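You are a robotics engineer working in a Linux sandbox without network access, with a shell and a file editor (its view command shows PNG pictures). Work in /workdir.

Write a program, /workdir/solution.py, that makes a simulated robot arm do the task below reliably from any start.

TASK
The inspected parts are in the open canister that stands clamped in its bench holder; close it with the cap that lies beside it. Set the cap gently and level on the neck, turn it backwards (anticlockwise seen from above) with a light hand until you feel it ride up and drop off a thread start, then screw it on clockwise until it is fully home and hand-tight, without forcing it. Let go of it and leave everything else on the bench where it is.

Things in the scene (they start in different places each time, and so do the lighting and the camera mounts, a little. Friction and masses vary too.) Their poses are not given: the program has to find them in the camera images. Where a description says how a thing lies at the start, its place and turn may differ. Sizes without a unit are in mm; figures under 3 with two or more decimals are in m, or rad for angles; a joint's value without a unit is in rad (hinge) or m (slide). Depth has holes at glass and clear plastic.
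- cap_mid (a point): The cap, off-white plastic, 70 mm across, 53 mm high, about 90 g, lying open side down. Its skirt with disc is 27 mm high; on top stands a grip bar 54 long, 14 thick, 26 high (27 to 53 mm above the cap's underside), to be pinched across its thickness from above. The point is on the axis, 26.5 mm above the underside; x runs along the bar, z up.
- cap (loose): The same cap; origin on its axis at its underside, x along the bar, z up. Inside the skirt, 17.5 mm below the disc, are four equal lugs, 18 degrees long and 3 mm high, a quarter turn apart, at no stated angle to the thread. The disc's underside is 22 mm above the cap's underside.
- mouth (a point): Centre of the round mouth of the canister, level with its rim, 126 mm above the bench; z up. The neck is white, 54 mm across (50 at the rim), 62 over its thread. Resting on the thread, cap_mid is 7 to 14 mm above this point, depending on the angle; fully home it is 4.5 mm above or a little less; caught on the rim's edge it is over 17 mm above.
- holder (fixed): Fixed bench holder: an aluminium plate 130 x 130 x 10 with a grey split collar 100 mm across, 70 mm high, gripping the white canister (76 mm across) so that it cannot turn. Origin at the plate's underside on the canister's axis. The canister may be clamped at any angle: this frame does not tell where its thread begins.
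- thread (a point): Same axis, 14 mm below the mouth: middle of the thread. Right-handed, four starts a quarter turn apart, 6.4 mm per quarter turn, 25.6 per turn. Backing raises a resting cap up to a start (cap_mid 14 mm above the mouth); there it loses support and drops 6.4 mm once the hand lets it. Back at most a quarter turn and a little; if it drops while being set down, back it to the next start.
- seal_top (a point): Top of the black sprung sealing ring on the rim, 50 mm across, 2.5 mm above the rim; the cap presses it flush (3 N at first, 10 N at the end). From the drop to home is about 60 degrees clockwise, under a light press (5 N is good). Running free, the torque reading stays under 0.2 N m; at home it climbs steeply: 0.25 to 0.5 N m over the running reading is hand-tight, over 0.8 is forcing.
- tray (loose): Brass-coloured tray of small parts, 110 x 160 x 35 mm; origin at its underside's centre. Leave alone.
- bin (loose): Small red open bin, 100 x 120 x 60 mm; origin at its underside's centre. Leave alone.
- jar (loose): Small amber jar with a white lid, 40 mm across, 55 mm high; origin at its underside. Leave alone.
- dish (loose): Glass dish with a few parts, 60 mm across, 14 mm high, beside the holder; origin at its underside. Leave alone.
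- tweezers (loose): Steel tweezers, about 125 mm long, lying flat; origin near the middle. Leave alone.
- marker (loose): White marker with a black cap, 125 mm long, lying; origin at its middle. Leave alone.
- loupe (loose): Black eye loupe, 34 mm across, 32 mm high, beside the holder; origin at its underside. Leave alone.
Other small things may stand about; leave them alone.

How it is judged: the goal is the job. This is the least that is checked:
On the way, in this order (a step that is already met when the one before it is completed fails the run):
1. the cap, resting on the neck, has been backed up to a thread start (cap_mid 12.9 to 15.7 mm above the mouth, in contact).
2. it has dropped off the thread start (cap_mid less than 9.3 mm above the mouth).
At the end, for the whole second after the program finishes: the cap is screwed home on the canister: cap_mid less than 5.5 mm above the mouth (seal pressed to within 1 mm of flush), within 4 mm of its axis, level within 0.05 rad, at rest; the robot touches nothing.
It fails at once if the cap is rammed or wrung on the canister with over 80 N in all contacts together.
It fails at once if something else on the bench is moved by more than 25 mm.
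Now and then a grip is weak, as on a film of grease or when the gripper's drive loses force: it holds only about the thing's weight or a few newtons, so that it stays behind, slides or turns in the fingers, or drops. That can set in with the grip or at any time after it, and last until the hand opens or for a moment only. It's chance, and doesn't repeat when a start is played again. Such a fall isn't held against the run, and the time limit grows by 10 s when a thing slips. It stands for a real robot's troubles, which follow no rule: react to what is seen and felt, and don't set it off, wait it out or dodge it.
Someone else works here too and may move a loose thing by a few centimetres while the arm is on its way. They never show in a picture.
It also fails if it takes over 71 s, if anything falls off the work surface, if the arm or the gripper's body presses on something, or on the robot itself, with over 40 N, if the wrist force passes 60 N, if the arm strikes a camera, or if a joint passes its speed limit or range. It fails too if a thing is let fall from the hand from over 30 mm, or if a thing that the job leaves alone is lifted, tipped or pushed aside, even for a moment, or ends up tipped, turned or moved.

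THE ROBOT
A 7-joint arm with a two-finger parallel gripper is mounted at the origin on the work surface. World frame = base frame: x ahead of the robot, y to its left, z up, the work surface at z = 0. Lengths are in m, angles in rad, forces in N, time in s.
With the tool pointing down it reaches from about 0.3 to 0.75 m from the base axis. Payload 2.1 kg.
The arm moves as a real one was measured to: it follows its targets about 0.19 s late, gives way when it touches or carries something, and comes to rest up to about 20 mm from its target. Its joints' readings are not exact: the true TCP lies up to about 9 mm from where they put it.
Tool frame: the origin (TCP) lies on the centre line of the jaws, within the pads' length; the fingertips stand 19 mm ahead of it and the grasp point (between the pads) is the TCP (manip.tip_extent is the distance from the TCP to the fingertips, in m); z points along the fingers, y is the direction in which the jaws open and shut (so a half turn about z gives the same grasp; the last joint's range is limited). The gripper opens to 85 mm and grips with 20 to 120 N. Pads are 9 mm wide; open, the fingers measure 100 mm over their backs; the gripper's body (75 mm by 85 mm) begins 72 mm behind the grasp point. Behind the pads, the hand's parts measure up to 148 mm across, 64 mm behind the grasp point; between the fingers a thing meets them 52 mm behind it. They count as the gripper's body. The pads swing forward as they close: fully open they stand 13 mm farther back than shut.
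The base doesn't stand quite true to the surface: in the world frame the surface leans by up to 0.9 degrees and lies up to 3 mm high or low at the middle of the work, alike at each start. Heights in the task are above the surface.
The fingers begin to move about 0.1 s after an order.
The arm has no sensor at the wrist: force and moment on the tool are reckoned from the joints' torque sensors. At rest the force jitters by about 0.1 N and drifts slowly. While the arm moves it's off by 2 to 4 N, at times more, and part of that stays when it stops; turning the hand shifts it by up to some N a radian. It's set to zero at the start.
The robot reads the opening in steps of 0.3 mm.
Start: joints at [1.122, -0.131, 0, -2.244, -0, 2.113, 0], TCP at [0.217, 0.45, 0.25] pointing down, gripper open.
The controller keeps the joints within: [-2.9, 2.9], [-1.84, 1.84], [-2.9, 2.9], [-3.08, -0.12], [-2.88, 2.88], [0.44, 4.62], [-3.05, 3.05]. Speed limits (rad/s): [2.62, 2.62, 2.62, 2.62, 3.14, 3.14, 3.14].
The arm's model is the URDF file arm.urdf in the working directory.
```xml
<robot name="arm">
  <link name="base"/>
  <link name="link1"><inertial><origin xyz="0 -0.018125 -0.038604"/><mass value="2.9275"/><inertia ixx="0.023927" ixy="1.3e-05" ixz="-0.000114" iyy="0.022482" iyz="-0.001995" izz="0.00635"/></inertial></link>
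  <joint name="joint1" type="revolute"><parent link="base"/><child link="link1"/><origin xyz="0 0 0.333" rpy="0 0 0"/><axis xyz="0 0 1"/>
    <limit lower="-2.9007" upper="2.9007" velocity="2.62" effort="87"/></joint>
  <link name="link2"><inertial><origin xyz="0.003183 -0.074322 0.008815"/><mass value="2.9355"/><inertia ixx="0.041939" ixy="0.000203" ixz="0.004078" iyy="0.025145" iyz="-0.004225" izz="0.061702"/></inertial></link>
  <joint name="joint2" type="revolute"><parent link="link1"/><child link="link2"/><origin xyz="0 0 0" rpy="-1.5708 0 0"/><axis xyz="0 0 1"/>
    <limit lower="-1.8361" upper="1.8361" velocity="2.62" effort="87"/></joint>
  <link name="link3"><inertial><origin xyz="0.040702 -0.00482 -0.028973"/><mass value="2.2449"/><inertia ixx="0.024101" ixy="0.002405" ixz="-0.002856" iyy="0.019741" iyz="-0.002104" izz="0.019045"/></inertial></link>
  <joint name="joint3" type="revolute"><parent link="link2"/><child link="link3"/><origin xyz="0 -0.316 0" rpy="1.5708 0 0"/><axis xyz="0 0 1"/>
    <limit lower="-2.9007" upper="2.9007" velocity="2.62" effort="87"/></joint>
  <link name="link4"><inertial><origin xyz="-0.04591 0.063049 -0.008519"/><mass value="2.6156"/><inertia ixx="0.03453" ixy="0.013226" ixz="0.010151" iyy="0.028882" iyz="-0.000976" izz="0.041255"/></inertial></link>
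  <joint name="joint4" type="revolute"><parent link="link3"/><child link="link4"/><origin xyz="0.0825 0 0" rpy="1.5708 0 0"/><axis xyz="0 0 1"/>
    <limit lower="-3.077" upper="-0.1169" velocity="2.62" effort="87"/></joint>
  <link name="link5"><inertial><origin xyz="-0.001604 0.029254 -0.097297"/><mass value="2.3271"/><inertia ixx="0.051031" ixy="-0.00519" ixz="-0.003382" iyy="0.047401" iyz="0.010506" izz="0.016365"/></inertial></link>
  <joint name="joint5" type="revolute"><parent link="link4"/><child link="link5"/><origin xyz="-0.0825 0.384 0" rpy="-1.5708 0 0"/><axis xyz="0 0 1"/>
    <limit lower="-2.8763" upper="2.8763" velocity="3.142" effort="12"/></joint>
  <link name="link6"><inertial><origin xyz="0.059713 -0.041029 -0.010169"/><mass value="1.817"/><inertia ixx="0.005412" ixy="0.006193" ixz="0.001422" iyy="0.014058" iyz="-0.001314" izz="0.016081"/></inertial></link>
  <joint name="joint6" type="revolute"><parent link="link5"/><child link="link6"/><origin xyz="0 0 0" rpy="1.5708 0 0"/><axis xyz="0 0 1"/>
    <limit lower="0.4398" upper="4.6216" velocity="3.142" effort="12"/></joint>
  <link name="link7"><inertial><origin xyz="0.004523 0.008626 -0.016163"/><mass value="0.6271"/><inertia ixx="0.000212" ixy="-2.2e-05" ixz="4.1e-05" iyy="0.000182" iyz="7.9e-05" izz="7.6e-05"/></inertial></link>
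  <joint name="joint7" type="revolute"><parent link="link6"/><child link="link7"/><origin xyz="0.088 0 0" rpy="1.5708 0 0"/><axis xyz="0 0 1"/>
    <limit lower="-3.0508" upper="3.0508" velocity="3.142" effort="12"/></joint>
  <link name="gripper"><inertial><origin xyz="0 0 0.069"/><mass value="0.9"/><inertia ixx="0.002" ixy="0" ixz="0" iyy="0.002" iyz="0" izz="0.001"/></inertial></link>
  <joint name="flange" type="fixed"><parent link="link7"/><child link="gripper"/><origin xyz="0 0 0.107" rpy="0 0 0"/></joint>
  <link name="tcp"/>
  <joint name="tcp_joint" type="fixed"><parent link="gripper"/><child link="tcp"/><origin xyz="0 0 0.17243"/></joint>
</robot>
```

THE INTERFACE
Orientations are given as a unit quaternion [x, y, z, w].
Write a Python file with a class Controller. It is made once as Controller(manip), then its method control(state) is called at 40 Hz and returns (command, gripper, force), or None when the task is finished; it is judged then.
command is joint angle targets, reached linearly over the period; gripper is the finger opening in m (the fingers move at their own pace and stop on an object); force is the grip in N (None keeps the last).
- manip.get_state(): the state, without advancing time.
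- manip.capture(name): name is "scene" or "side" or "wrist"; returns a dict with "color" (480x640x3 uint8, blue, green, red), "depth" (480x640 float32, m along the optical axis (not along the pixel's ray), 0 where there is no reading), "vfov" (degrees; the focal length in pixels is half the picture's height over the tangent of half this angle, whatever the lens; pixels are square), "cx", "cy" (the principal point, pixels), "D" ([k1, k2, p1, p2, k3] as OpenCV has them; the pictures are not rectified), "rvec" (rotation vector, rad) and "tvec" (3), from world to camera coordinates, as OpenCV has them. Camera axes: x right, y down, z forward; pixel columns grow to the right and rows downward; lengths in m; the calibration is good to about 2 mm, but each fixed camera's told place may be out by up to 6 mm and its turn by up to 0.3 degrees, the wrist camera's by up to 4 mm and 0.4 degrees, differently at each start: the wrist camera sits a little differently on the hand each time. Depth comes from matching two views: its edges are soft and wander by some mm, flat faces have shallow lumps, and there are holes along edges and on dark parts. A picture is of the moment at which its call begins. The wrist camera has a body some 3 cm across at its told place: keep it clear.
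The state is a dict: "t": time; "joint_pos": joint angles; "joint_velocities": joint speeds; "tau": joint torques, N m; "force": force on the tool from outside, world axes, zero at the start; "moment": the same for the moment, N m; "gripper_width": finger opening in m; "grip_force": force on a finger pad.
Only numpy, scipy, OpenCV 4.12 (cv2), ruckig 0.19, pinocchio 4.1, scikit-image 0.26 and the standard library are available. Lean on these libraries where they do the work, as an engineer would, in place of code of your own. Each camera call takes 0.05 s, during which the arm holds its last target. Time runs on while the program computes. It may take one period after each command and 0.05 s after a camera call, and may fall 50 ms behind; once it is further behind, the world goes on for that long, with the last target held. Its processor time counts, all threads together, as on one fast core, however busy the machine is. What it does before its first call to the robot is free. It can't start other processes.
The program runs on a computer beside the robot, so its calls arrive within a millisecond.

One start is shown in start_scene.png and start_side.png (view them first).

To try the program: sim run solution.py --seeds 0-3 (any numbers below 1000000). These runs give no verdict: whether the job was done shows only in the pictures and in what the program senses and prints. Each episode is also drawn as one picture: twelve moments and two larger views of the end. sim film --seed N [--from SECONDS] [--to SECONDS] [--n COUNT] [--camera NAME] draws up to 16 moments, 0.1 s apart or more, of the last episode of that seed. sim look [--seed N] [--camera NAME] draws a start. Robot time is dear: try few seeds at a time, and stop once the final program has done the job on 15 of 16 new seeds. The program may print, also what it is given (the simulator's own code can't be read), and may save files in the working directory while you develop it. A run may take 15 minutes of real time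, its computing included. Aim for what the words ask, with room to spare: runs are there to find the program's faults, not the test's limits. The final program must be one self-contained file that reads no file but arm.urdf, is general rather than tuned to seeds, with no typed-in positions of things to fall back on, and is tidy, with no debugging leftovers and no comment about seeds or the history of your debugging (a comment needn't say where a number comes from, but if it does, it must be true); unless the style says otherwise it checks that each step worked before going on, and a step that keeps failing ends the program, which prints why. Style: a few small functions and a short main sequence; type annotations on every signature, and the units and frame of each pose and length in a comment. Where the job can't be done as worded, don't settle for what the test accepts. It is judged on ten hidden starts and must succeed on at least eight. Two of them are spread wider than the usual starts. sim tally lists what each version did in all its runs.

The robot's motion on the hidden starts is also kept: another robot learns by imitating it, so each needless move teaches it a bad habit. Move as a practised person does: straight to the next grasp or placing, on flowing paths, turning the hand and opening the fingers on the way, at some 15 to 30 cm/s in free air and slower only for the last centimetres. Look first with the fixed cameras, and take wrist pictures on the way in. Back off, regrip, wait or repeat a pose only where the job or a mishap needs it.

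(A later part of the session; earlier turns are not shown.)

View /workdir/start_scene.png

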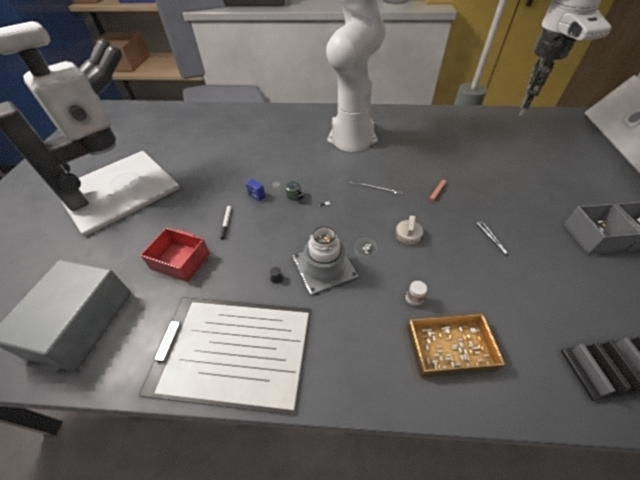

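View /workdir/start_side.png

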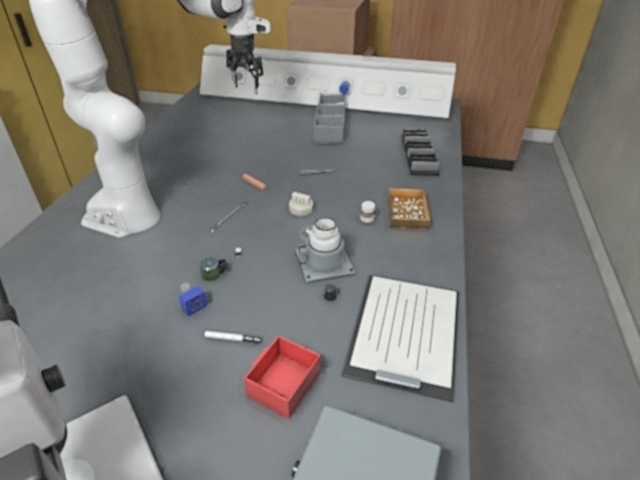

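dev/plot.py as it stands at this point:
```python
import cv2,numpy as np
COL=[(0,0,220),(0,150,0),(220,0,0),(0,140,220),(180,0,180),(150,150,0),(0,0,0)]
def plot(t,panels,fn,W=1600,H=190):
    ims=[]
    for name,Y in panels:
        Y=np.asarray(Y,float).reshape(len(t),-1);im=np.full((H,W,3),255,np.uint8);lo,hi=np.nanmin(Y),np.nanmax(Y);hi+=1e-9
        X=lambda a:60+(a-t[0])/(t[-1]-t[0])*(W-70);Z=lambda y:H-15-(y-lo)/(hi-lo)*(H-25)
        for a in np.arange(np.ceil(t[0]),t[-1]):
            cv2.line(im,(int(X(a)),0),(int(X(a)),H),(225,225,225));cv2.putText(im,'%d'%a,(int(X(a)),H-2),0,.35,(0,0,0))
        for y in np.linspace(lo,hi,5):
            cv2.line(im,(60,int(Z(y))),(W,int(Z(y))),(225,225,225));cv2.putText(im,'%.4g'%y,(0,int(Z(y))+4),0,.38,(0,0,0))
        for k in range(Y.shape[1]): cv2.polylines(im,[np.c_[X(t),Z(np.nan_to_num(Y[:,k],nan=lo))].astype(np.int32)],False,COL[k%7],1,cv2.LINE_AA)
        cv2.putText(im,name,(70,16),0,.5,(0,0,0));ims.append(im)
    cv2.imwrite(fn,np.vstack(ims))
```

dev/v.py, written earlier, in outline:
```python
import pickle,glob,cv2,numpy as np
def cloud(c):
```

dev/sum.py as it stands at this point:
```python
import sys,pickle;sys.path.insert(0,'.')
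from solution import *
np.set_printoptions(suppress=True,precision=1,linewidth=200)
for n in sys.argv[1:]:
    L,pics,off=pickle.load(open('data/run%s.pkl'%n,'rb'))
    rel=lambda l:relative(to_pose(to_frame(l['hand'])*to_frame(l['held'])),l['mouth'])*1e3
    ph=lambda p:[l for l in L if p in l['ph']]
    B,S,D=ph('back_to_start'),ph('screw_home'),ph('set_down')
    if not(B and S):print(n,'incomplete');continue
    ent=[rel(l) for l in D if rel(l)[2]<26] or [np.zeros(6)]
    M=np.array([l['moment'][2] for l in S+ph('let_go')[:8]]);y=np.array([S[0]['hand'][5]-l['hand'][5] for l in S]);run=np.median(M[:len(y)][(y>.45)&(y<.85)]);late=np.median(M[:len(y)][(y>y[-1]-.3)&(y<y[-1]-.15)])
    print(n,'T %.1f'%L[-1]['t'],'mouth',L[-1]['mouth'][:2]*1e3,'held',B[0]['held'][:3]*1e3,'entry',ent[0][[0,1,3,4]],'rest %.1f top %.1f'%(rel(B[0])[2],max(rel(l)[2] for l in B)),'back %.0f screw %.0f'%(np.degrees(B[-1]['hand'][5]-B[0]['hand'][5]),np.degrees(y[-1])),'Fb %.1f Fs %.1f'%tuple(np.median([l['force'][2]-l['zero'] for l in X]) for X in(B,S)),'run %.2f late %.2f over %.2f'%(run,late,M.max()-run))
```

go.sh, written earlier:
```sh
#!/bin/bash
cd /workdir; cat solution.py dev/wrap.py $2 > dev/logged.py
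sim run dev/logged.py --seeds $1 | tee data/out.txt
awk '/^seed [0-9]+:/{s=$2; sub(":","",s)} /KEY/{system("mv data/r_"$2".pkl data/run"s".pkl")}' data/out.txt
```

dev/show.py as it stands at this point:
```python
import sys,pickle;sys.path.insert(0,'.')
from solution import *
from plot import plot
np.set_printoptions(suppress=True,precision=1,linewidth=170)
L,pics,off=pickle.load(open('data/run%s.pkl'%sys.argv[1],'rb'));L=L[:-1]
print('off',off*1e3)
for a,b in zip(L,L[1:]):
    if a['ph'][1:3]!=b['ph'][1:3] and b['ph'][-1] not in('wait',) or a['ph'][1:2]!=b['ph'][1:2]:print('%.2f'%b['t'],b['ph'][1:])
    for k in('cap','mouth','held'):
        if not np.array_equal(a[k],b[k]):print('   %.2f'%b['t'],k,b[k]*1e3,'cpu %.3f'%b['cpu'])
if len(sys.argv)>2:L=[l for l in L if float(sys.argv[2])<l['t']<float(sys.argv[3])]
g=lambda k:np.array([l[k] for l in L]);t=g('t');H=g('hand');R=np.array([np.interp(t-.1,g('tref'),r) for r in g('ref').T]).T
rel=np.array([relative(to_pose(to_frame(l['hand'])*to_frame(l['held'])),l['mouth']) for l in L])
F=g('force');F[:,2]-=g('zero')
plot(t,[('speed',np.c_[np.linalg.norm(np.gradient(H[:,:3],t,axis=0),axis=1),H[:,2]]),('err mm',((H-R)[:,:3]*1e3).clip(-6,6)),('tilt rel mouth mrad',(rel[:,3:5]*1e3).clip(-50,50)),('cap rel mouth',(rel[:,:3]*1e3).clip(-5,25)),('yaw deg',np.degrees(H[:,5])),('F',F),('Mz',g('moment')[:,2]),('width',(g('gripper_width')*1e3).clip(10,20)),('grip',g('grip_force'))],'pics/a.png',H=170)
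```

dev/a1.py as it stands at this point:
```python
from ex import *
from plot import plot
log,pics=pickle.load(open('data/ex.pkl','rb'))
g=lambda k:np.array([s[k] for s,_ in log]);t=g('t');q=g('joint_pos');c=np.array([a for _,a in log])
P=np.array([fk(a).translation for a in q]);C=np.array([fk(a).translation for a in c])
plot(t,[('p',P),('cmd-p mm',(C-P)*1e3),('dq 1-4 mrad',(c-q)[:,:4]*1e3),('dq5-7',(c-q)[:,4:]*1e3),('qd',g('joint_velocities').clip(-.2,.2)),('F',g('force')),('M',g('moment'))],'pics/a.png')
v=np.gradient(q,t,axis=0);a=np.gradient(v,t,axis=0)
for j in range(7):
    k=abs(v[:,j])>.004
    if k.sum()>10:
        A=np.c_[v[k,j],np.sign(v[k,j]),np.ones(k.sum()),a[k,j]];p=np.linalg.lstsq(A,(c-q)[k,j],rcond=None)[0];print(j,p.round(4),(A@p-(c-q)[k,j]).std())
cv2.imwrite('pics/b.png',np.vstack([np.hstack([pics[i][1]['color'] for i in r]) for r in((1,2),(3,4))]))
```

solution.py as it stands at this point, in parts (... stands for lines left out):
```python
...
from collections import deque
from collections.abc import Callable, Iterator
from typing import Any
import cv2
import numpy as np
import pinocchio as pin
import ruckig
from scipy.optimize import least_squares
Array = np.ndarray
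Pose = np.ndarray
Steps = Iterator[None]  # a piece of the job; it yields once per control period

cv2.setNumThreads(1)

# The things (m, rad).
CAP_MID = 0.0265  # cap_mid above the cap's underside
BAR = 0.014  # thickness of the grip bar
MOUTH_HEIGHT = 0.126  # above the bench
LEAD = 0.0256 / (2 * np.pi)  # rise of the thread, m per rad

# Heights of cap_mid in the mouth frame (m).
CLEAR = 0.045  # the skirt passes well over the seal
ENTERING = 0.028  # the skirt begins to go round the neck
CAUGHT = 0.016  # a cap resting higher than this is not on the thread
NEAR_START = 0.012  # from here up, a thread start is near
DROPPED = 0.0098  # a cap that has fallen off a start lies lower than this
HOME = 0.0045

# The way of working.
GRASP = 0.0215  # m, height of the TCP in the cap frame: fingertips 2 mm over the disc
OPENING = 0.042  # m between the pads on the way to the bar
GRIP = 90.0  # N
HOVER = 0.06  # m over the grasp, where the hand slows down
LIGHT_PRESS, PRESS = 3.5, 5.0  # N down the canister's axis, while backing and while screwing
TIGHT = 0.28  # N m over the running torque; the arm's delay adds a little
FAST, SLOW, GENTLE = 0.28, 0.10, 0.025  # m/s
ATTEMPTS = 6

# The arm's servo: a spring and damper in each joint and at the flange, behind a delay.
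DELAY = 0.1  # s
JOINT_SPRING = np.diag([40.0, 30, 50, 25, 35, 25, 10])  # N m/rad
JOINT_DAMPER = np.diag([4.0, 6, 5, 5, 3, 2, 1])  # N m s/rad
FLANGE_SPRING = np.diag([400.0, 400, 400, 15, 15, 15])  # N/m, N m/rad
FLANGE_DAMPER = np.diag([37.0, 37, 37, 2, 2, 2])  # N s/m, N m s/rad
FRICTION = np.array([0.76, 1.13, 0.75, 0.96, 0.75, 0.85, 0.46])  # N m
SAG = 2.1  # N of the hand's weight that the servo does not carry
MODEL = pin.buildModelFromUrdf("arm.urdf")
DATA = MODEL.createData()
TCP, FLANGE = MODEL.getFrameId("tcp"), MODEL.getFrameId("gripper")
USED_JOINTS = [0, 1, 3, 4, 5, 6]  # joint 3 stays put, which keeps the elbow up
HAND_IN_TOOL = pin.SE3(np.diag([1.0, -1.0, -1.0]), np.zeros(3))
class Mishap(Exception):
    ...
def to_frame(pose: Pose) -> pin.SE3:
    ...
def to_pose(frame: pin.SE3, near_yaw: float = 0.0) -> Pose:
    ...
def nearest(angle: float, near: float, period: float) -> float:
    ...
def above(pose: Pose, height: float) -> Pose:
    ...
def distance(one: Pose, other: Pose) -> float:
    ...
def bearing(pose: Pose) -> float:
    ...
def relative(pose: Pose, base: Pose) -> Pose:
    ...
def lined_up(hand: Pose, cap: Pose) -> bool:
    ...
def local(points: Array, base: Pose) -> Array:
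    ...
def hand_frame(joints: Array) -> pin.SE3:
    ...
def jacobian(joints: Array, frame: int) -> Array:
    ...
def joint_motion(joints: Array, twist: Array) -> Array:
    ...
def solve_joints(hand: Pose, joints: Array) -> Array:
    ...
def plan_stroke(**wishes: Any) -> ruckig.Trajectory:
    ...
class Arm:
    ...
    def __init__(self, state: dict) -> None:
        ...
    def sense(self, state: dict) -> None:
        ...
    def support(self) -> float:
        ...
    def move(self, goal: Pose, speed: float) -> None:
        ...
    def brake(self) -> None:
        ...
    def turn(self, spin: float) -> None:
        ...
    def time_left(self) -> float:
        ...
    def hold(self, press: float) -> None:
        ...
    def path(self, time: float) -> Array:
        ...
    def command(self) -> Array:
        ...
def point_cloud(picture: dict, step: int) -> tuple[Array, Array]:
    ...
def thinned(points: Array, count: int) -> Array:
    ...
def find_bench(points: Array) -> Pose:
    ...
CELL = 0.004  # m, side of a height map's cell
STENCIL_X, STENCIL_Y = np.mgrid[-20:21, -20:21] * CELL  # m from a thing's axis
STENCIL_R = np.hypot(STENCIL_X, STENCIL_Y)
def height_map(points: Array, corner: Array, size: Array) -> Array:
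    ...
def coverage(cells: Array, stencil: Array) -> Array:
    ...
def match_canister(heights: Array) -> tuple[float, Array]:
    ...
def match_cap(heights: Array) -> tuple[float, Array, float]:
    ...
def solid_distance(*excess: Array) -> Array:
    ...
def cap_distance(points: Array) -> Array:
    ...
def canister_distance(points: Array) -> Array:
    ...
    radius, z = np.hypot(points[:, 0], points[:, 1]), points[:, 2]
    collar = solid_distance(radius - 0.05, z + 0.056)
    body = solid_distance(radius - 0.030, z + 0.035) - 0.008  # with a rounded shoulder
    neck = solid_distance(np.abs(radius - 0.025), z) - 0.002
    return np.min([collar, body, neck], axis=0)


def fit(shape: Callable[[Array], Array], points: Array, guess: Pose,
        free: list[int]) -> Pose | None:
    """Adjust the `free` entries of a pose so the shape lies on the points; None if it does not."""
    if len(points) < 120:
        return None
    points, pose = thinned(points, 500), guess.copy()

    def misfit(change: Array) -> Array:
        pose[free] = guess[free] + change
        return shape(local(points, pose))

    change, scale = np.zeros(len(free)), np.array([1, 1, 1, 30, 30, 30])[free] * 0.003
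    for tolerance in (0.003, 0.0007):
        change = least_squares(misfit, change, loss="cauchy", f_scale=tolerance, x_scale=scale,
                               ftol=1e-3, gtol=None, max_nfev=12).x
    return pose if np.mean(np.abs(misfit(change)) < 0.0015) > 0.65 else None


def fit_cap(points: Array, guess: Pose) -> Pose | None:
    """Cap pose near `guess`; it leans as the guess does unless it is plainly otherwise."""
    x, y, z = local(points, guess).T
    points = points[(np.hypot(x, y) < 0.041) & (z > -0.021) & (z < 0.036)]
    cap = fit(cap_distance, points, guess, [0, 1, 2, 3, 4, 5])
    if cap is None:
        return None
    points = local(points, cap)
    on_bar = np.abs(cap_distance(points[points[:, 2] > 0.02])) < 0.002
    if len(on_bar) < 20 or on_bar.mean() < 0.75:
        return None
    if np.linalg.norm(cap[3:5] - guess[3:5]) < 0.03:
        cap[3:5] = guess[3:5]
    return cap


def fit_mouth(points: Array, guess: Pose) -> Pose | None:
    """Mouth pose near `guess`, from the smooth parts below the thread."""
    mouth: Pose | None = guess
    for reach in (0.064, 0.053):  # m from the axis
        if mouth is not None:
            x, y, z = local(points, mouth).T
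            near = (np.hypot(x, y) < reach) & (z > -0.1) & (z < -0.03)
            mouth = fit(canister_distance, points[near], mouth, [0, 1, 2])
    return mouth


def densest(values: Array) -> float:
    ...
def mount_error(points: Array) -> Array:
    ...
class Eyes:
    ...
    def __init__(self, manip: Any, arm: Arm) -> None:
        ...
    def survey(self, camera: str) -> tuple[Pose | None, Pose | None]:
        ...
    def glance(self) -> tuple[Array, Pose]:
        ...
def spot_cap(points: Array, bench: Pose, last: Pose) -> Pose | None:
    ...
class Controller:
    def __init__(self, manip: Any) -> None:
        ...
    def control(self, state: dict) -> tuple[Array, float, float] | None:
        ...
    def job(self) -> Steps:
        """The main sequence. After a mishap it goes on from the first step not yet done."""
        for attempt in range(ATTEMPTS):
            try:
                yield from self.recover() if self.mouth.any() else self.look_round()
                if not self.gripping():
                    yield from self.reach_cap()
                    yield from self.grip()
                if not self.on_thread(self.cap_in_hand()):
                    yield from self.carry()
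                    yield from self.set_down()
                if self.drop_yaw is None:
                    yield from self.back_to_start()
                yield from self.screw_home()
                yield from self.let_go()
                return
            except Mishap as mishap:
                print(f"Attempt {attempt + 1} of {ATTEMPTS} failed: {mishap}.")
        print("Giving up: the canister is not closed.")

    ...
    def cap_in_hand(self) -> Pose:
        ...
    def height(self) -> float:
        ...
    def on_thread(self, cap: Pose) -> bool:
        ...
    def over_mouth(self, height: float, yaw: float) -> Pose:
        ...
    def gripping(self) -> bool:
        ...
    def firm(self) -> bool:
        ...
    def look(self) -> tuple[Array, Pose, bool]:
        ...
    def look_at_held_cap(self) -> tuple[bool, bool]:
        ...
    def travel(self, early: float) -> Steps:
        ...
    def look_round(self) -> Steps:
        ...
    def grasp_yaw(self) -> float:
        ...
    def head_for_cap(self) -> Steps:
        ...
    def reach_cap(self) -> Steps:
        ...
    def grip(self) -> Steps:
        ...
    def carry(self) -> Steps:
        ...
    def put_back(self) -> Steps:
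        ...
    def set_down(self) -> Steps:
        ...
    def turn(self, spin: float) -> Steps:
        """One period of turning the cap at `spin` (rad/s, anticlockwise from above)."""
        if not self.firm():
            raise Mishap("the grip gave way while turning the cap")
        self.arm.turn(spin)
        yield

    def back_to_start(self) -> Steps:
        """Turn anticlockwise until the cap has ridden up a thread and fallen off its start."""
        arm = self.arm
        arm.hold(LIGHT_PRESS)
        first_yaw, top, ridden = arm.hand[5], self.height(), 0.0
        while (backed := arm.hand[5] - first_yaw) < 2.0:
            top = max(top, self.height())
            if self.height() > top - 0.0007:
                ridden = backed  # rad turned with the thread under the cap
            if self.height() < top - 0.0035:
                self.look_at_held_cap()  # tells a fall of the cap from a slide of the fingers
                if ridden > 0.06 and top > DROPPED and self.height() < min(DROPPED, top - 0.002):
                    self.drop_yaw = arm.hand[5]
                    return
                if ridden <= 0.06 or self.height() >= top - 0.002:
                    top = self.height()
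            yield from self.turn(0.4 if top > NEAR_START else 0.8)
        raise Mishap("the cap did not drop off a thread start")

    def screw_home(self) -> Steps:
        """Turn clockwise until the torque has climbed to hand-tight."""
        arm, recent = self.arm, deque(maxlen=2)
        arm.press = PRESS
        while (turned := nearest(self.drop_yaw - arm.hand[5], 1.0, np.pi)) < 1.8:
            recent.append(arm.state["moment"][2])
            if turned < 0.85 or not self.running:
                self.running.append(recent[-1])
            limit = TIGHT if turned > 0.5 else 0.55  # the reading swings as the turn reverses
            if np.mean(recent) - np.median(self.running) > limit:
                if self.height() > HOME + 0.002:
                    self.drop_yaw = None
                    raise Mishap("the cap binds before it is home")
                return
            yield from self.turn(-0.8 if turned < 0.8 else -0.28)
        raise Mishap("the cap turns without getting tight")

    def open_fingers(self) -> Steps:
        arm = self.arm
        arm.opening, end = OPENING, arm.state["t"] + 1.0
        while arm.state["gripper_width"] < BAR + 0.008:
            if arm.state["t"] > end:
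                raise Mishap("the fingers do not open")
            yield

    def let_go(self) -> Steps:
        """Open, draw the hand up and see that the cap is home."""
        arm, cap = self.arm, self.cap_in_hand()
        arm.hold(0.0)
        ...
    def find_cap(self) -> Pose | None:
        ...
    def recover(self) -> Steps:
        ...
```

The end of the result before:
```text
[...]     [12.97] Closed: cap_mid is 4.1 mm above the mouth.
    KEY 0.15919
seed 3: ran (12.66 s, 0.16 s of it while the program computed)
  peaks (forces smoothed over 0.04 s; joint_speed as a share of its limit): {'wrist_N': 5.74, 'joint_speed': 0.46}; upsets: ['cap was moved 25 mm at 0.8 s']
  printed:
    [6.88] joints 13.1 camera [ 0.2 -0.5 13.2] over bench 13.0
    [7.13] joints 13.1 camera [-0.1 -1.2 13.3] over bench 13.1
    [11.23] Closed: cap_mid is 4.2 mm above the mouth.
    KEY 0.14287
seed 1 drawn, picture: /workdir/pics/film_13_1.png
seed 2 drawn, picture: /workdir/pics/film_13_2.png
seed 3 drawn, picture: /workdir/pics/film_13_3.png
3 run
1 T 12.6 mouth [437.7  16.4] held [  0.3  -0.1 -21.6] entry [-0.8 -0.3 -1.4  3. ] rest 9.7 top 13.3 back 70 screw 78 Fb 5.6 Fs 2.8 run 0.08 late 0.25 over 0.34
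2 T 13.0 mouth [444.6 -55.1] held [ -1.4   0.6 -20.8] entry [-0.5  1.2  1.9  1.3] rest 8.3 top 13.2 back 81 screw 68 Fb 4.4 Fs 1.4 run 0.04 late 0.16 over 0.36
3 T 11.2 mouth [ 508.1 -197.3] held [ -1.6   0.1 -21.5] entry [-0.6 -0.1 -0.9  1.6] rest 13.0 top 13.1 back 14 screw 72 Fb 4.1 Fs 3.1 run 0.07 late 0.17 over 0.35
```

```bash
cd /workdir; cat > dev/bias.py <<'E'
import sys,pickle;sys.path.insert(0,'.')
from solution import *
from plot import plot
np.set_printoptions(suppress=True,precision=2,linewidth=200)
class M:
    def get_state(s):return s.p[1]
    def capture(s,n):return s.p[2]
im=np.full((800,1400,3),255,np.uint8)
for k in range(4,16):cv2.line(im,(0,800-(k-3)*62),(1400,800-(k-3)*62),(220,220,220));cv2.putText(im,str(k),(0,800-(k-3)*62),0,.5,(0,0,0))
for k in range(-90,20,10):cv2.putText(im,str(k),(1200+k*12,790),0,.5,(0,0,0))
for n,col in zip(sys.argv[1:],[(0,0,220),(0,150,0),(220,0,0),(0,0,0)]*4):
    L,pics,off=pickle.load(open('data/run%s.pkl'%n,'rb'));m=M();m.p=pics[0];arm=Arm(pics[0][1]);e=Eyes(m,arm)
    for p in pics[2:]:
        if p[0]!='wrist':continue
        m.p=p;l=min(L,key=lambda l:abs(l['t']-p[1]['t']));P,b=e.glance()
        if 'reach_cap' in l['ph']:
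            c=spot_cap(P,b,l['cap']);print(n,'%.1f'%l['t'],'bench cap',None if c is None else relative(c,b)*1e3)
        elif 'grip' not in l['ph']:
            mo=fit_mouth(P,np.r_[l['mouth'][:3],b[3:]]);print(n,'%.1f'%l['t'],l['ph'][1:2],'held',l['held']*1e3,'mouth z',None if mo is None else round(relative(mo,b)[2]*1e3,2))
    X=[l for l in L if 'back_to_start' in l['ph'] or 'screw_home' in l['ph']];l0=X[0]
    z=np.array([relative(to_pose(to_frame(l['hand'])*to_frame(l0['held'])),l0['mouth'])[2]*1e3 for l in X]);y=np.degrees([l['hand'][5] for l in X]);y-=y.max()
    cv2.polylines(im,[np.c_[1200+y*12,800-(z-3)*62].astype(np.int32)],False,col,1,cv2.LINE_AA)
cv2.imwrite('pics/b.png',im)
E
python3 dev/bias.py 0 1 2 3; python3 dev/show.py 2 >/dev/null
```

View /workdir/pics/b.png

View /workdir/pics/film_13_2.png

```text
0 1.3 bench cap [ 473.05  173.69   26.58    0.      0.   1073.62]
0 1.7 bench cap [ 472.21  173.09   26.6     0.      0.   1067.57]
0 2.2 bench cap [ 471.68  172.99   26.56   -0.      0.   1084.99]
0 4.4 ['carry'] held [  0.75   0.27 -20.94   0.    -0.     1.53] mouth z 126.2
0 4.8 ['carry'] held [  0.54   0.17 -20.99   0.    -0.    -8.13] mouth z 126.04
0 5.2 ['set_down'] held [  0.74   0.33 -21.06   0.    -0.    -0.14] mouth z 126.0
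0 15.2 [] held [  0.74   0.33 -21.06   0.    -0.    -0.14] mouth z 125.98
1 0.9 bench cap [ 446.52  314.51   26.61    0.      0.   1530.22]
1 1.3 bench cap [ 445.19  314.08   26.46    0.      0.   1520.25]
1 1.7 bench cap [ 444.82  313.34   26.46    0.      0.   1527.39]
1 2.6 ['carry'] held [  0.31   0.08 -21.49   0.    -0.    18.8 ] mouth z None
1 3.0 ['carry'] held [  0.36  -0.62 -21.59  -0.    -0.     1.57] mouth z None
1 3.9 ['carry'] held [  0.29   0.25 -21.59   0.     0.    20.32] mouth z None
1 4.3 ['set_down'] held [  0.25  -0.12 -21.5    0.     0.     4.8 ] mouth z None
1 4.8 ['set_down'] held [  0.42  -0.03 -21.53   0.     0.    22.49] mouth z 126.03
1 5.9 ['back_to_start'] held [  0.32  -0.1  -21.57   0.     0.     9.63] mouth z 126.12
1 7.2 ['back_to_start'] held [  0.32  -0.1  -21.57   0.     0.     9.63] mouth z 126.08
1 7.5 ['back_to_start'] held [  0.32  -0.1  -21.57   0.     0.     9.63] mouth z 126.23
1 7.7 ['back_to_start'] held [  0.32  -0.1  -21.57   0.     0.     9.63] mouth z 126.02
1 8.0 ['back_to_start'] held [  0.32  -0.1  -21.57   0.     0.     9.63] mouth z 126.01
1 8.3 ['back_to_start'] held [  0.41  -0.19 -21.54   0.    -0.    -7.37] mouth z 126.13
1 8.4 ['screw_home'] held [  0.46   0.04 -21.5    0.    -0.     8.07] mouth z 126.0
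1 12.6 [] held [  0.46   0.04 -21.5    0.    -0.     8.07] mouth z 126.06
2 1.9 bench cap [658.97 124.77  26.37   0.     0.   141.49]
2 2.2 bench cap [675.99 114.75  26.65   0.     0.    77.04]
2 2.7 bench cap [675.82 115.01  26.4    0.     0.    90.49]
2 3.6 ['carry'] held [ -1.71   0.17 -20.88  -0.     0.    30.26] mouth z None
2 4.0 ['carry'] held [ -1.56   0.4  -20.95  -0.    -0.    46.31] mouth z None
2 4.8 ['carry'] held [ -1.47   0.55 -20.82  -0.    -0.     9.22] mouth z None
2 5.2 ['set_down'] held [ -1.4    0.06 -20.83  -0.    -0.    22.97] mouth z None
2 5.7 ['set_down'] held [ -1.54   0.52 -20.72  -0.    -0.    32.19] mouth z 126.08
2 6.9 ['back_to_start'] held [ -1.41   0.65 -20.83  -0.    -0.    31.18] mouth z 125.88
2 8.7 ['back_to_start'] held [ -1.41   0.65 -20.83  -0.    -0.    31.18] mouth z 125.85
2 8.9 ['back_to_start'] held [ -1.41   0.65 -20.83  -0.    -0.    31.18] mouth z 125.83
2 9.2 ['back_to_start'] held [ -1.41   0.65 -20.83  -0.    -0.    31.18] mouth z 125.78
2 9.4 ['screw_home'] held [ -1.5    0.36 -20.78  -0.    -0.    40.29] mouth z 125.81
2 13.0 [] held [ -1.5    0.36 -20.78  -0.    -0.    40.29] mouth z 125.9
3 1.1 bench cap [ 458.39  309.22   26.65   -0.      0.   -547.44]
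3 1.5 bench cap [ 458.24  308.42   26.45    0.      0.   -584.62]
3 1.9 bench cap [ 457.47  308.35   26.49    0.      0.   -537.66]
3 2.8 ['carry'] held [ -1.48  -0.19 -21.44  -0.     0.    -3.59] mouth z None
3 3.2 ['carry'] held [ -1.59  -0.07 -21.55  -0.    -0.    -4.25] mouth z None
3 4.8 ['carry'] held [ -1.64   0.22 -21.53  -0.    -0.    -3.87] mouth z 125.93
3 5.2 ['set_down'] held [ -1.6    0.28 -21.56  -0.    -0.    11.11] mouth z None
3 5.6 ['set_down'] held [ -1.56   0.11 -21.58  -0.    -0.    12.52] mouth z 125.83
3 6.7 ['back_to_start'] held [ -1.62   0.1  -21.54  -0.    -0.    -0.01] mouth z 125.82
3 6.9 ['back_to_start'] held [ -1.62   0.1  -21.54  -0.    -0.    -0.01] mouth z 125.84
3 7.1 ['back_to_start'] held [ -1.62   0.1  -21.54  -0.    -0.    -0.01] mouth z 125.8
3 7.4 ['screw_home'] held [ -1.45  -0.18 -21.5   -0.    -0.   -34.54] mouth z 125.72
3 11.2 [] held [ -1.45  -0.18 -21.5   -0.    -0.   -34.54] mouth z 125.87
```

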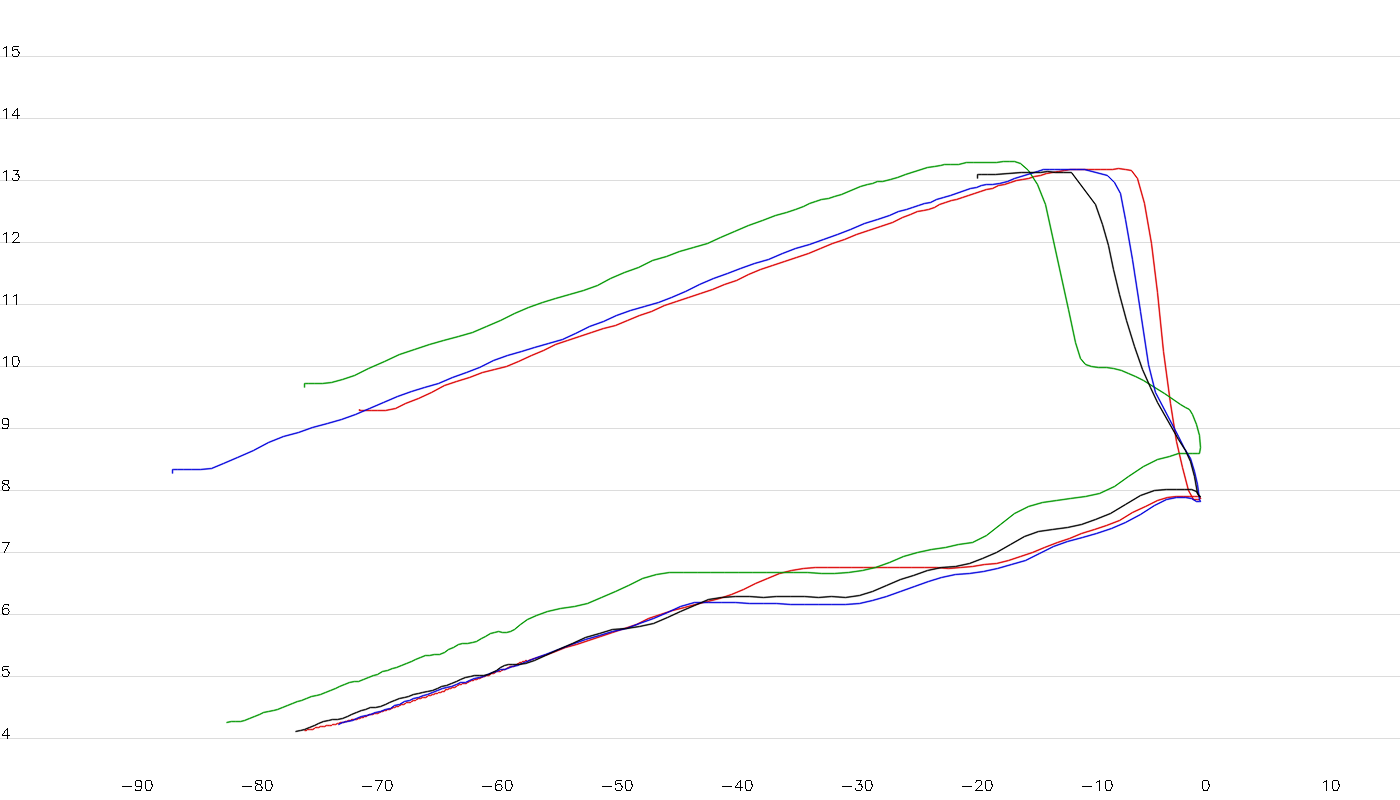

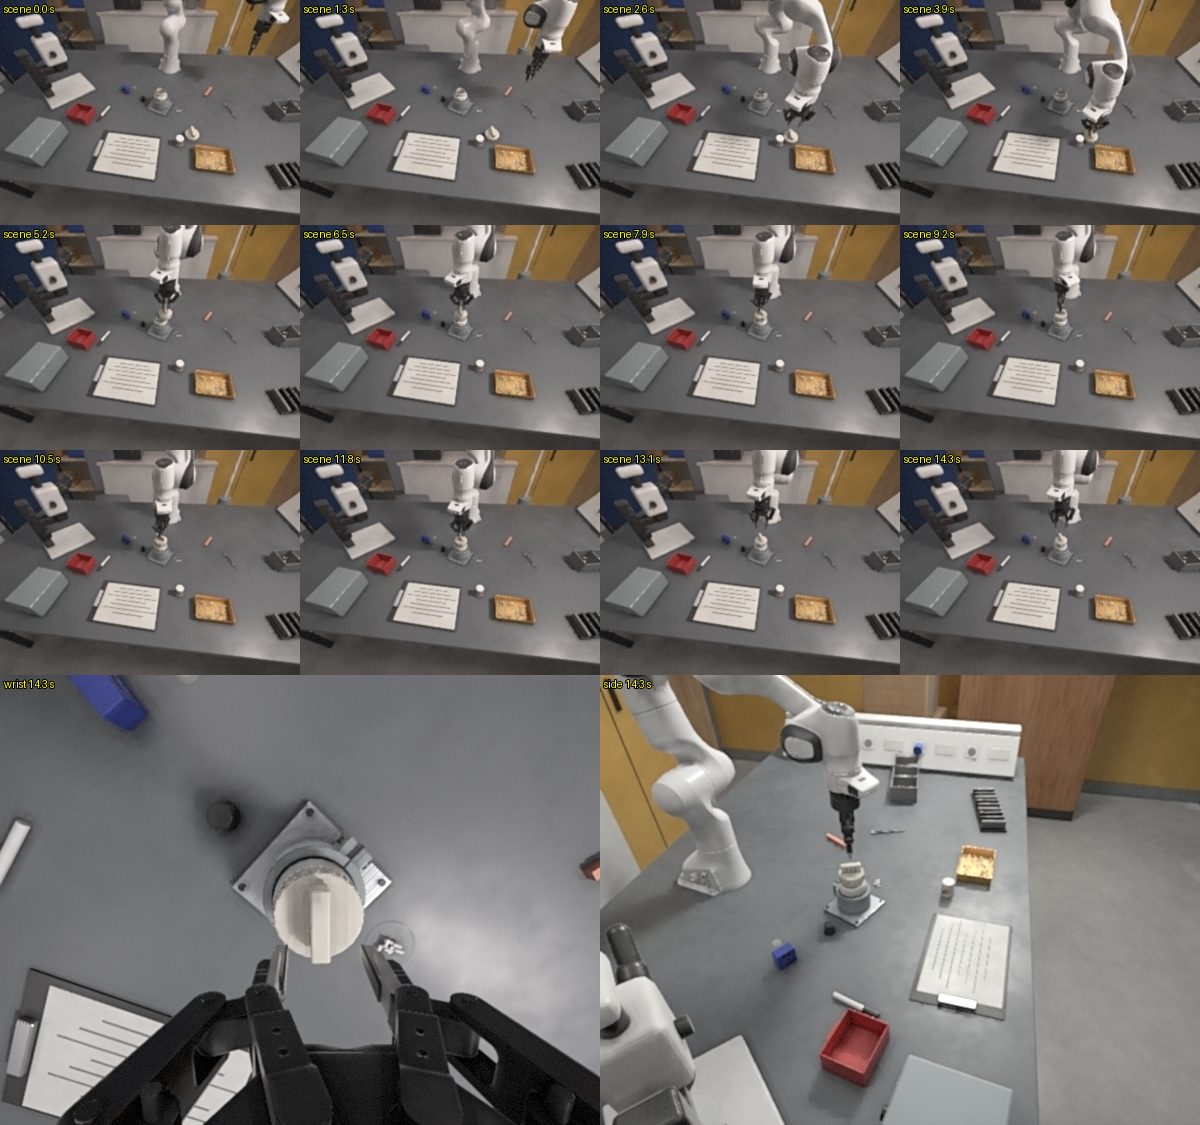

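```bash
cd /workdir; cat > dev/mo.py <<'E'
import sys,pickle;sys.path.insert(0,'.')
from solution import *
from v import hmap
class M:
    def get_state(s):return s.p[1]
    def capture(s,n):return s.p[2]
cols=[];tq=np.full((400,1600,3),255,np.uint8)
for k in range(-1,7):cv2.line(tq,(0,340-k*55),(1600,340-k*55),(220,220,220));cv2.putText(tq,str(k/10),(0,340-k*55),0,.5,(0,0,0))
for k in range(15):cv2.putText(tq,str(k/10),(100+k*100,395),0,.5,(0,0,0))
for n,ts,col in((1,(3.9,4.3),(0,150,0)),(2,(5.2,),(220,0,0)),(3,(5.2,),(0,0,0)),(0,(),(0,0,220))):
    L,pics,off=pickle.load(open('data/run%s.pkl'%n,'rb'));m=M();m.p=pics[0];arm=Arm(pics[0][1]);e=Eyes(m,arm)
    S=[l for l in L if 'screw_home' in l['ph']];S+=[l for l in L if 'let_go' in l['ph']][:5]
    cv2.polylines(tq,[np.array([[100+1000*(S[0]['hand'][5]-l['hand'][5]),340-550*l['moment'][2]] for l in S]).astype(np.int32)],False,col,1,cv2.LINE_AA)
    for t in ts:
        m.p=p=min(pics,key=lambda p:abs(p[1]['t']-t));P,b=e.glance();mo=L[-1]['mouth'];l=[l for l in L if l['t']<p[1]['t']][-1];print((l['mouth']-mo)[:3]*1e3)
        B=local(P,mo);r=np.hypot(B[:,0],B[:,1]);B=B[r<.08];r=r[r<.08];im=np.zeros((500,400,3),np.uint8)
        im[(50-B[:,2]*3500).astype(int).clip(0,499),(r*3500).astype(int).clip(0,399)]=255
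        cols.append(np.vstack([cv2.resize(p[2]['color'][120:380,170:430],(400,400)),im]))
cv2.imwrite('pics/b.png',np.vstack([np.hstack(cols),tq]))
E
python3 dev/mo.py
```

View /workdir/pics/b.png

```text
[-3.73772362  1.55017462 -1.73966833]
[-3.77114865  1.56515906  0.00565883]
[-6.70628982  5.1533573  -1.30944901]
[-0.3393622   2.52698443  1.99652637]
```

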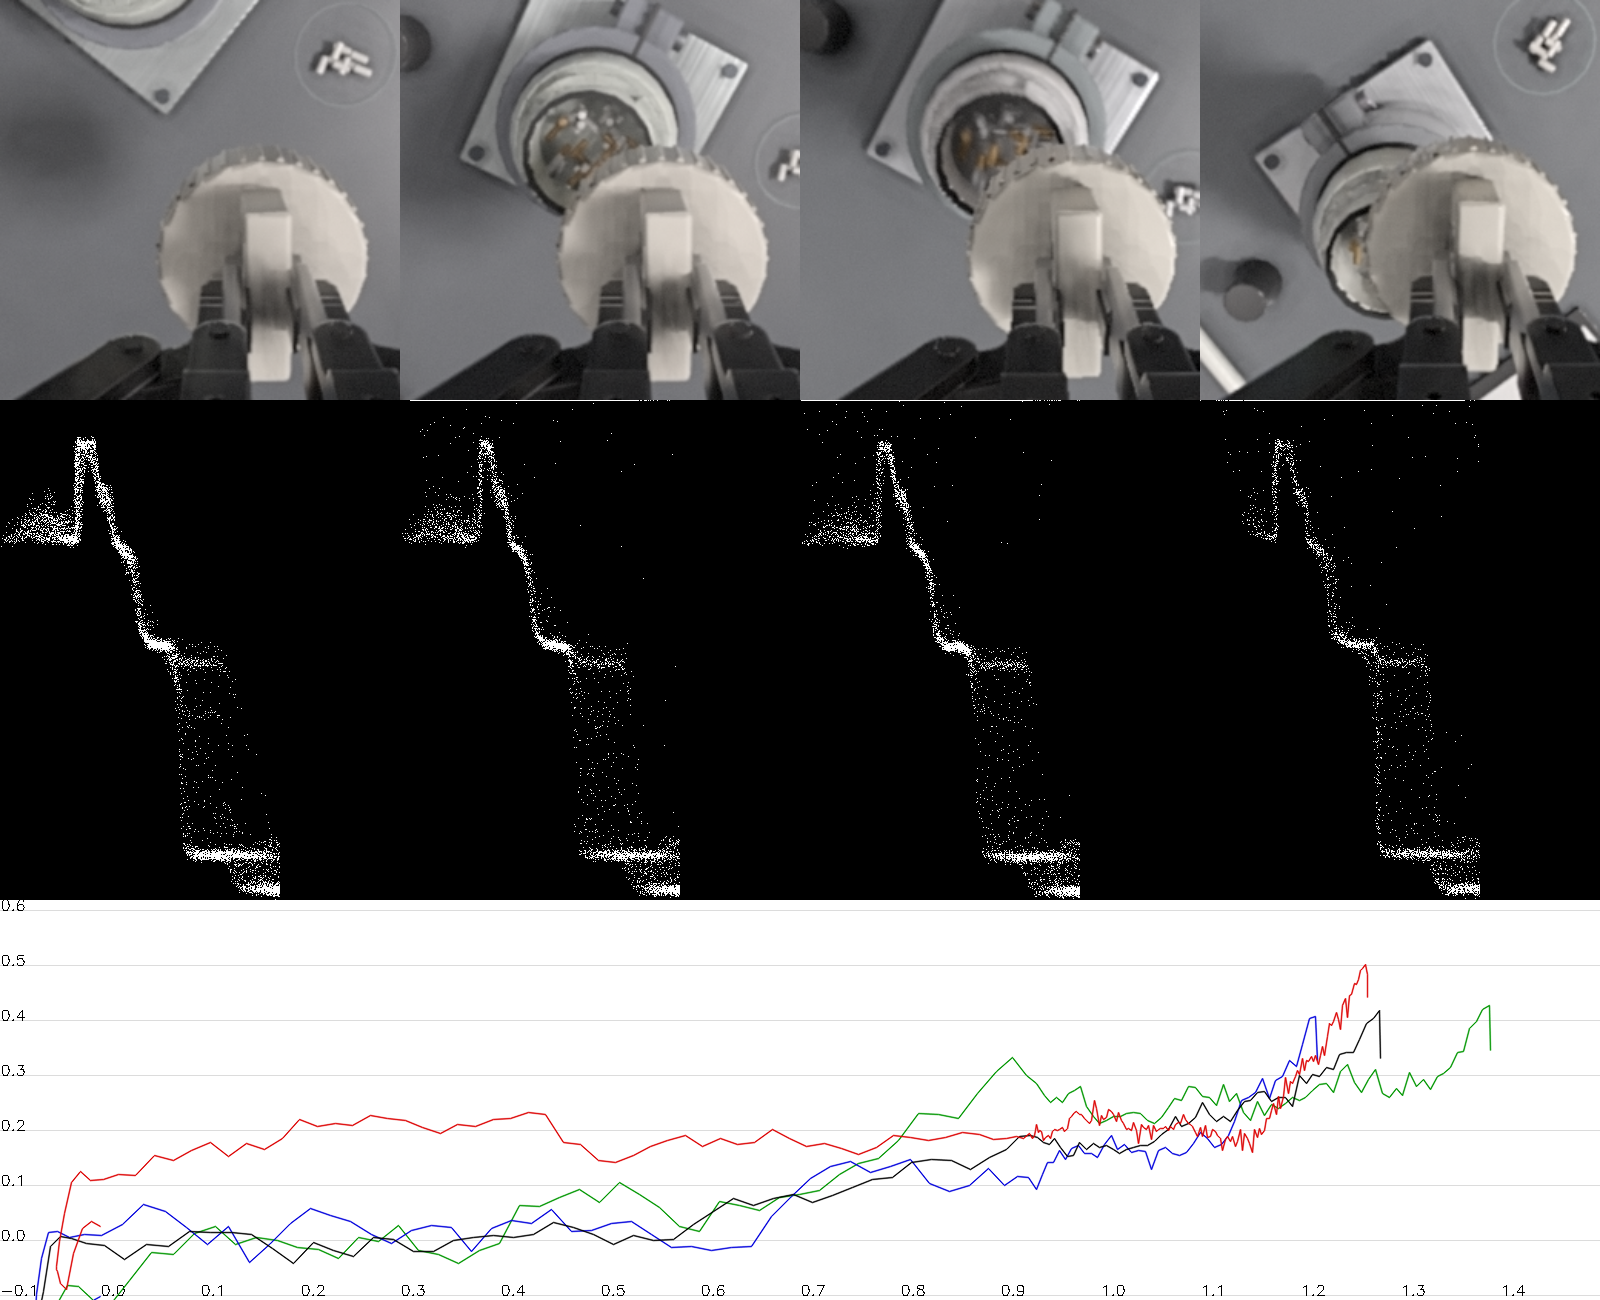

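```bash
cd /workdir; cat > dev/ed.py <<'E'
s=open('solution.py').read()
def rep(a,b):
    global s
    assert s.count(a)==1,a
    s=s.replace(a,b)
def between(a,b,new):
    global s
    i=s.index(a);j=s.index(b,i);s=s[:i]+new+s[j:]
def save(): open('solution.py','w').write(s)
E
cat > dev/edit2.py <<'E'
from ed import *
rep('''def fit(shape: Callable[[Array], Array], points: Array, guess: Pose,
        free: list[int]) -> Pose | None:
    """Adjust the `free` entries of a pose so the shape lies on the points; None if it does not."""''','''def fit(shape: Callable[[Array], Array], points: Array, guess: Pose, free: list[int],
        share: float) -> Pose | None:
    """Adjust a pose's `free` entries to the points; None unless `share` of them lie on the shape."""''')
rep("< 0.0015) > 0.65 else","< 0.0015) > share else")
rep("[0, 1, 2, 3, 4, 5])","[0, 1, 2, 3, 4, 5], 0.65)")
rep("for reach in (0.064, 0.053):  # m from the axis","for reach, share in ((0.062, 0.3), (0.052, 0.65)):  # m; the second leaves out the clamp's ear")
rep("mouth, [0, 1, 2])","mouth, [0, 1, 2], share)")
rep("TIGHT = 0.28","TIGHT = 0.25")
rep('''  # rise of the thread, m per rad
''','''  # rise of the thread, m per rad
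RUN_HOME = np.radians(60)  # from a thread start to home
''')
between("    def back_to_start","    def open_fingers",'''    def back_to_start(self) -> Steps:
        """Turn anticlockwise until the cap has ridden up a thread and fallen off its start."""
        arm = self.arm
        arm.hold(LIGHT_PRESS)
        first = edge = arm.hand[5]  # rad, yaw at first and when the thread last bore the cap
        top = self.height()
        while arm.hand[5] - first < 2.0:
            height = self.height()
            top = max(top, height)
            if height < min(top - 0.003, DROPPED - 0.0005):
                self.look_at_held_cap()  # tells a fall of the cap from a slide of the fingers
                top += self.height() - height
                if self.height() < DROPPED:
                    if top > NEAR_START and edge - first > 0.08:
                        self.drop_yaw = max(edge, arm.hand[5] - 0.15)
                        return
                    top = self.height()  # it fell before it was backed: on to the next start
            if height > top - 0.0007:
                edge, arm.press = arm.hand[5], LIGHT_PRESS
                yield from self.turn(0.4 if top > NEAR_START else 0.8)
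            else:
                arm.press = PRESS
                yield from self.turn(0.15)
        raise Mishap("the cap did not drop off a thread start")

    def screw_home(self) -> Steps:
        """Turn clockwise until the torque has climbed to hand-tight."""
        arm, recent = self.arm, deque(maxlen=2)
        arm.press = PRESS
        while (to_go := nearest(RUN_HOME - self.drop_yaw + arm.hand[5], 0.0, np.pi)) > -0.6:
            recent.append(arm.state["moment"][2])
            if to_go > 0.0 or not self.running:
                self.running.append(recent[-1])
            limit = TIGHT if to_go < 0.08 else 0.5  # N m; the reading wanders in a quick turn
            if np.mean(recent) - np.median(self.running) > limit:
                if self.height() > HOME + 0.002:
                    self.drop_yaw = None
                    raise Mishap("the cap binds before it is home")
                return
            yield from self.turn(-0.8 if to_go > 0.33 else -0.28)
        raise Mishap("the cap turns without getting tight")

''')
save()
E
python3 dev/edit2.py; python3 dev/bias.py 1 2 3 | grep -E "carry|set_down" | awk '{print $1,$2,$3,$NF}' | tr '\n' ';'; echo; bash dev/go.sh 4-9; python3 dev/sum.py 4 5 6 7 8 9
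```

```text
1 2.6 ['carry'] None;1 3.0 ['carry'] None;1 3.9 ['carry'] 126.12;1 4.3 ['set_down'] 126.02;1 4.8 ['set_down'] 125.99;2 3.6 ['carry'] None;2 4.0 ['carry'] None;2 4.8 ['carry'] 125.94;2 5.2 ['set_down'] 125.83;2 5.7 ['set_down'] 126.08;3 2.8 ['carry'] None;3 3.2 ['carry'] None;3 4.8 ['carry'] 125.99;3 5.2 ['set_down'] 125.79;3 5.6 ['set_down'] 125.85;
seed 4: ran (18.77 s, 0.12 s of it while the program computed)
  peaks (forces smoothed over 0.04 s; joint_speed as a share of its limit): {'wrist_N': 6.37, 'joint_speed': 0.29}
  printed:
    [2.30] Attempt 1 of 6 failed: the cap is not under the hand.
    [8.28] Attempt 2 of 6 failed: the grip gave way while turning the cap.
    [9.55] Attempt 3 of 6 failed: the grip gave way while turning the cap.
    [17.38] Closed: cap_mid is 4.1 mm above the mouth.
    KEY 0.10706
seed 5: ran (12.62 s, 0.1 s of it while the program computed)
  peaks (forces smoothed over 0.04 s; joint_speed as a share of its limit): {'wrist_N': 7.82, 'joint_speed': 0.28}
  printed:
    [11.28] Closed: cap_mid is 4.2 mm above the mouth.
    KEY 0.14257
seed 6: ran (11.76 s, 0.13 s of it while the program computed)
  peaks (forces smoothed over 0.04 s; joint_speed as a share of its limit): {'wrist_N': 6.09, 'joint_speed': 0.33}
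  printed:
    [10.35] Closed: cap_mid is 5.0 mm above the mouth.
    KEY 0.10448
seed 7: ran (16.62 s, 0.17 s of it while the program computed)
  peaks (forces smoothed over 0.04 s; joint_speed as a share of its limit): {'wrist_N': 6.82, 'joint_speed': 0.28}
  printed:
    [5.27] Attempt 1 of 6 failed: the cap slips in the fingers.
    [15.19] Closed: cap_mid is 3.6 mm above the mouth.
    KEY 0.13364
seed 8: ran (13.28 s, 0.06 s of it while the program computed)
  peaks (forces smoothed over 0.04 s; joint_speed as a share of its limit): {'wrist_N': 6.64, 'joint_speed': 0.28}; upsets: ['cap was moved 16 mm at 1.4 s']
  printed:
    [11.93] Closed: cap_mid is 4.1 mm above the mouth.
    KEY 0.14796
seed 9: ran (14.01 s, 0.06 s of it while the program computed)
  peaks (forces smoothed over 0.04 s; joint_speed as a share of its limit): {'wrist_N': 7.32, 'joint_speed': 0.33}; upsets: ['cap was moved 22 mm at 1.7 s']
  printed:
    [6.91] Attempt 1 of 6 failed: the grip gave way while turning the cap.
    [12.66] Closed: cap_mid is 4.1 mm above the mouth.
    KEY 0.12531
seed 4 drawn, picture: /workdir/pics/film_19_4.png
seed 5 drawn, picture: /workdir/pics/film_19_5.png
seed 6 drawn, picture: /workdir/pics/film_19_6.png
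seed 7 drawn, picture: /workdir/pics/film_19_7.png
seed 8 drawn, picture: /workdir/pics/film_19_8.png
seed 9 drawn, picture: /workdir/pics/film_19_9.png
6 run
4 T 17.4 mouth [ 525.7 -162.5] held [ -0.9   0.1 -21.8] entry [-0.9 -0.7 -0.1  0.1] rest 7.4 top 13.4 back 95 screw 75 Fb 5.1 Fs 3.2 run 0.27 late 0.31 over 0.39
5 T 11.3 mouth [ 611.2 -100.4] held [  1.4   0.7 -20.6] entry [-0.9 -1.3 -0.4  0.5] rest 13.3 top 13.5 back 15 screw 77 Fb 4.9 Fs 3.9 run -0.03 late -0.31 over 0.58
6 T 10.3 mouth [481.  -74.2] held [  0.2  -0.  -21.3] entry [-0.2 -0.7  0.7  0.7] rest 13.6 top 13.6 back 11 screw 59 Fb 3.7 Fs 2.9 run 0.29 late 0.38 over 0.72
7 T 15.2 mouth [ 506.1 -162.9] held [ -0.5   0.4 -21.4] entry [-1.3 -0.6  0.7  1.4] rest 8.8 top 12.7 back 68 screw 74 Fb 5.3 Fs 3.4 run 0.02 late 0.17 over 0.52
8 T 11.9 mouth [ 549.2 -165.3] held [ -0.3  -0.3 -20.9] entry [-1.1 -0.7  0.9  1.6] rest 11.4 top 13.3 back 39 screw 71 Fb 5.3 Fs 3.4 run -0.12 late -0.07 over 0.41
9 T 12.7 mouth [ 505.6 -111.1] held [ -0.9   0.3 -22.3] entry [-1.  -0.8  0.6  2.7] rest 12.6 top 13.3 back 22 screw 70 Fb 3.8 Fs 3.5 run 0.36 late 0.51 over 0.51
```

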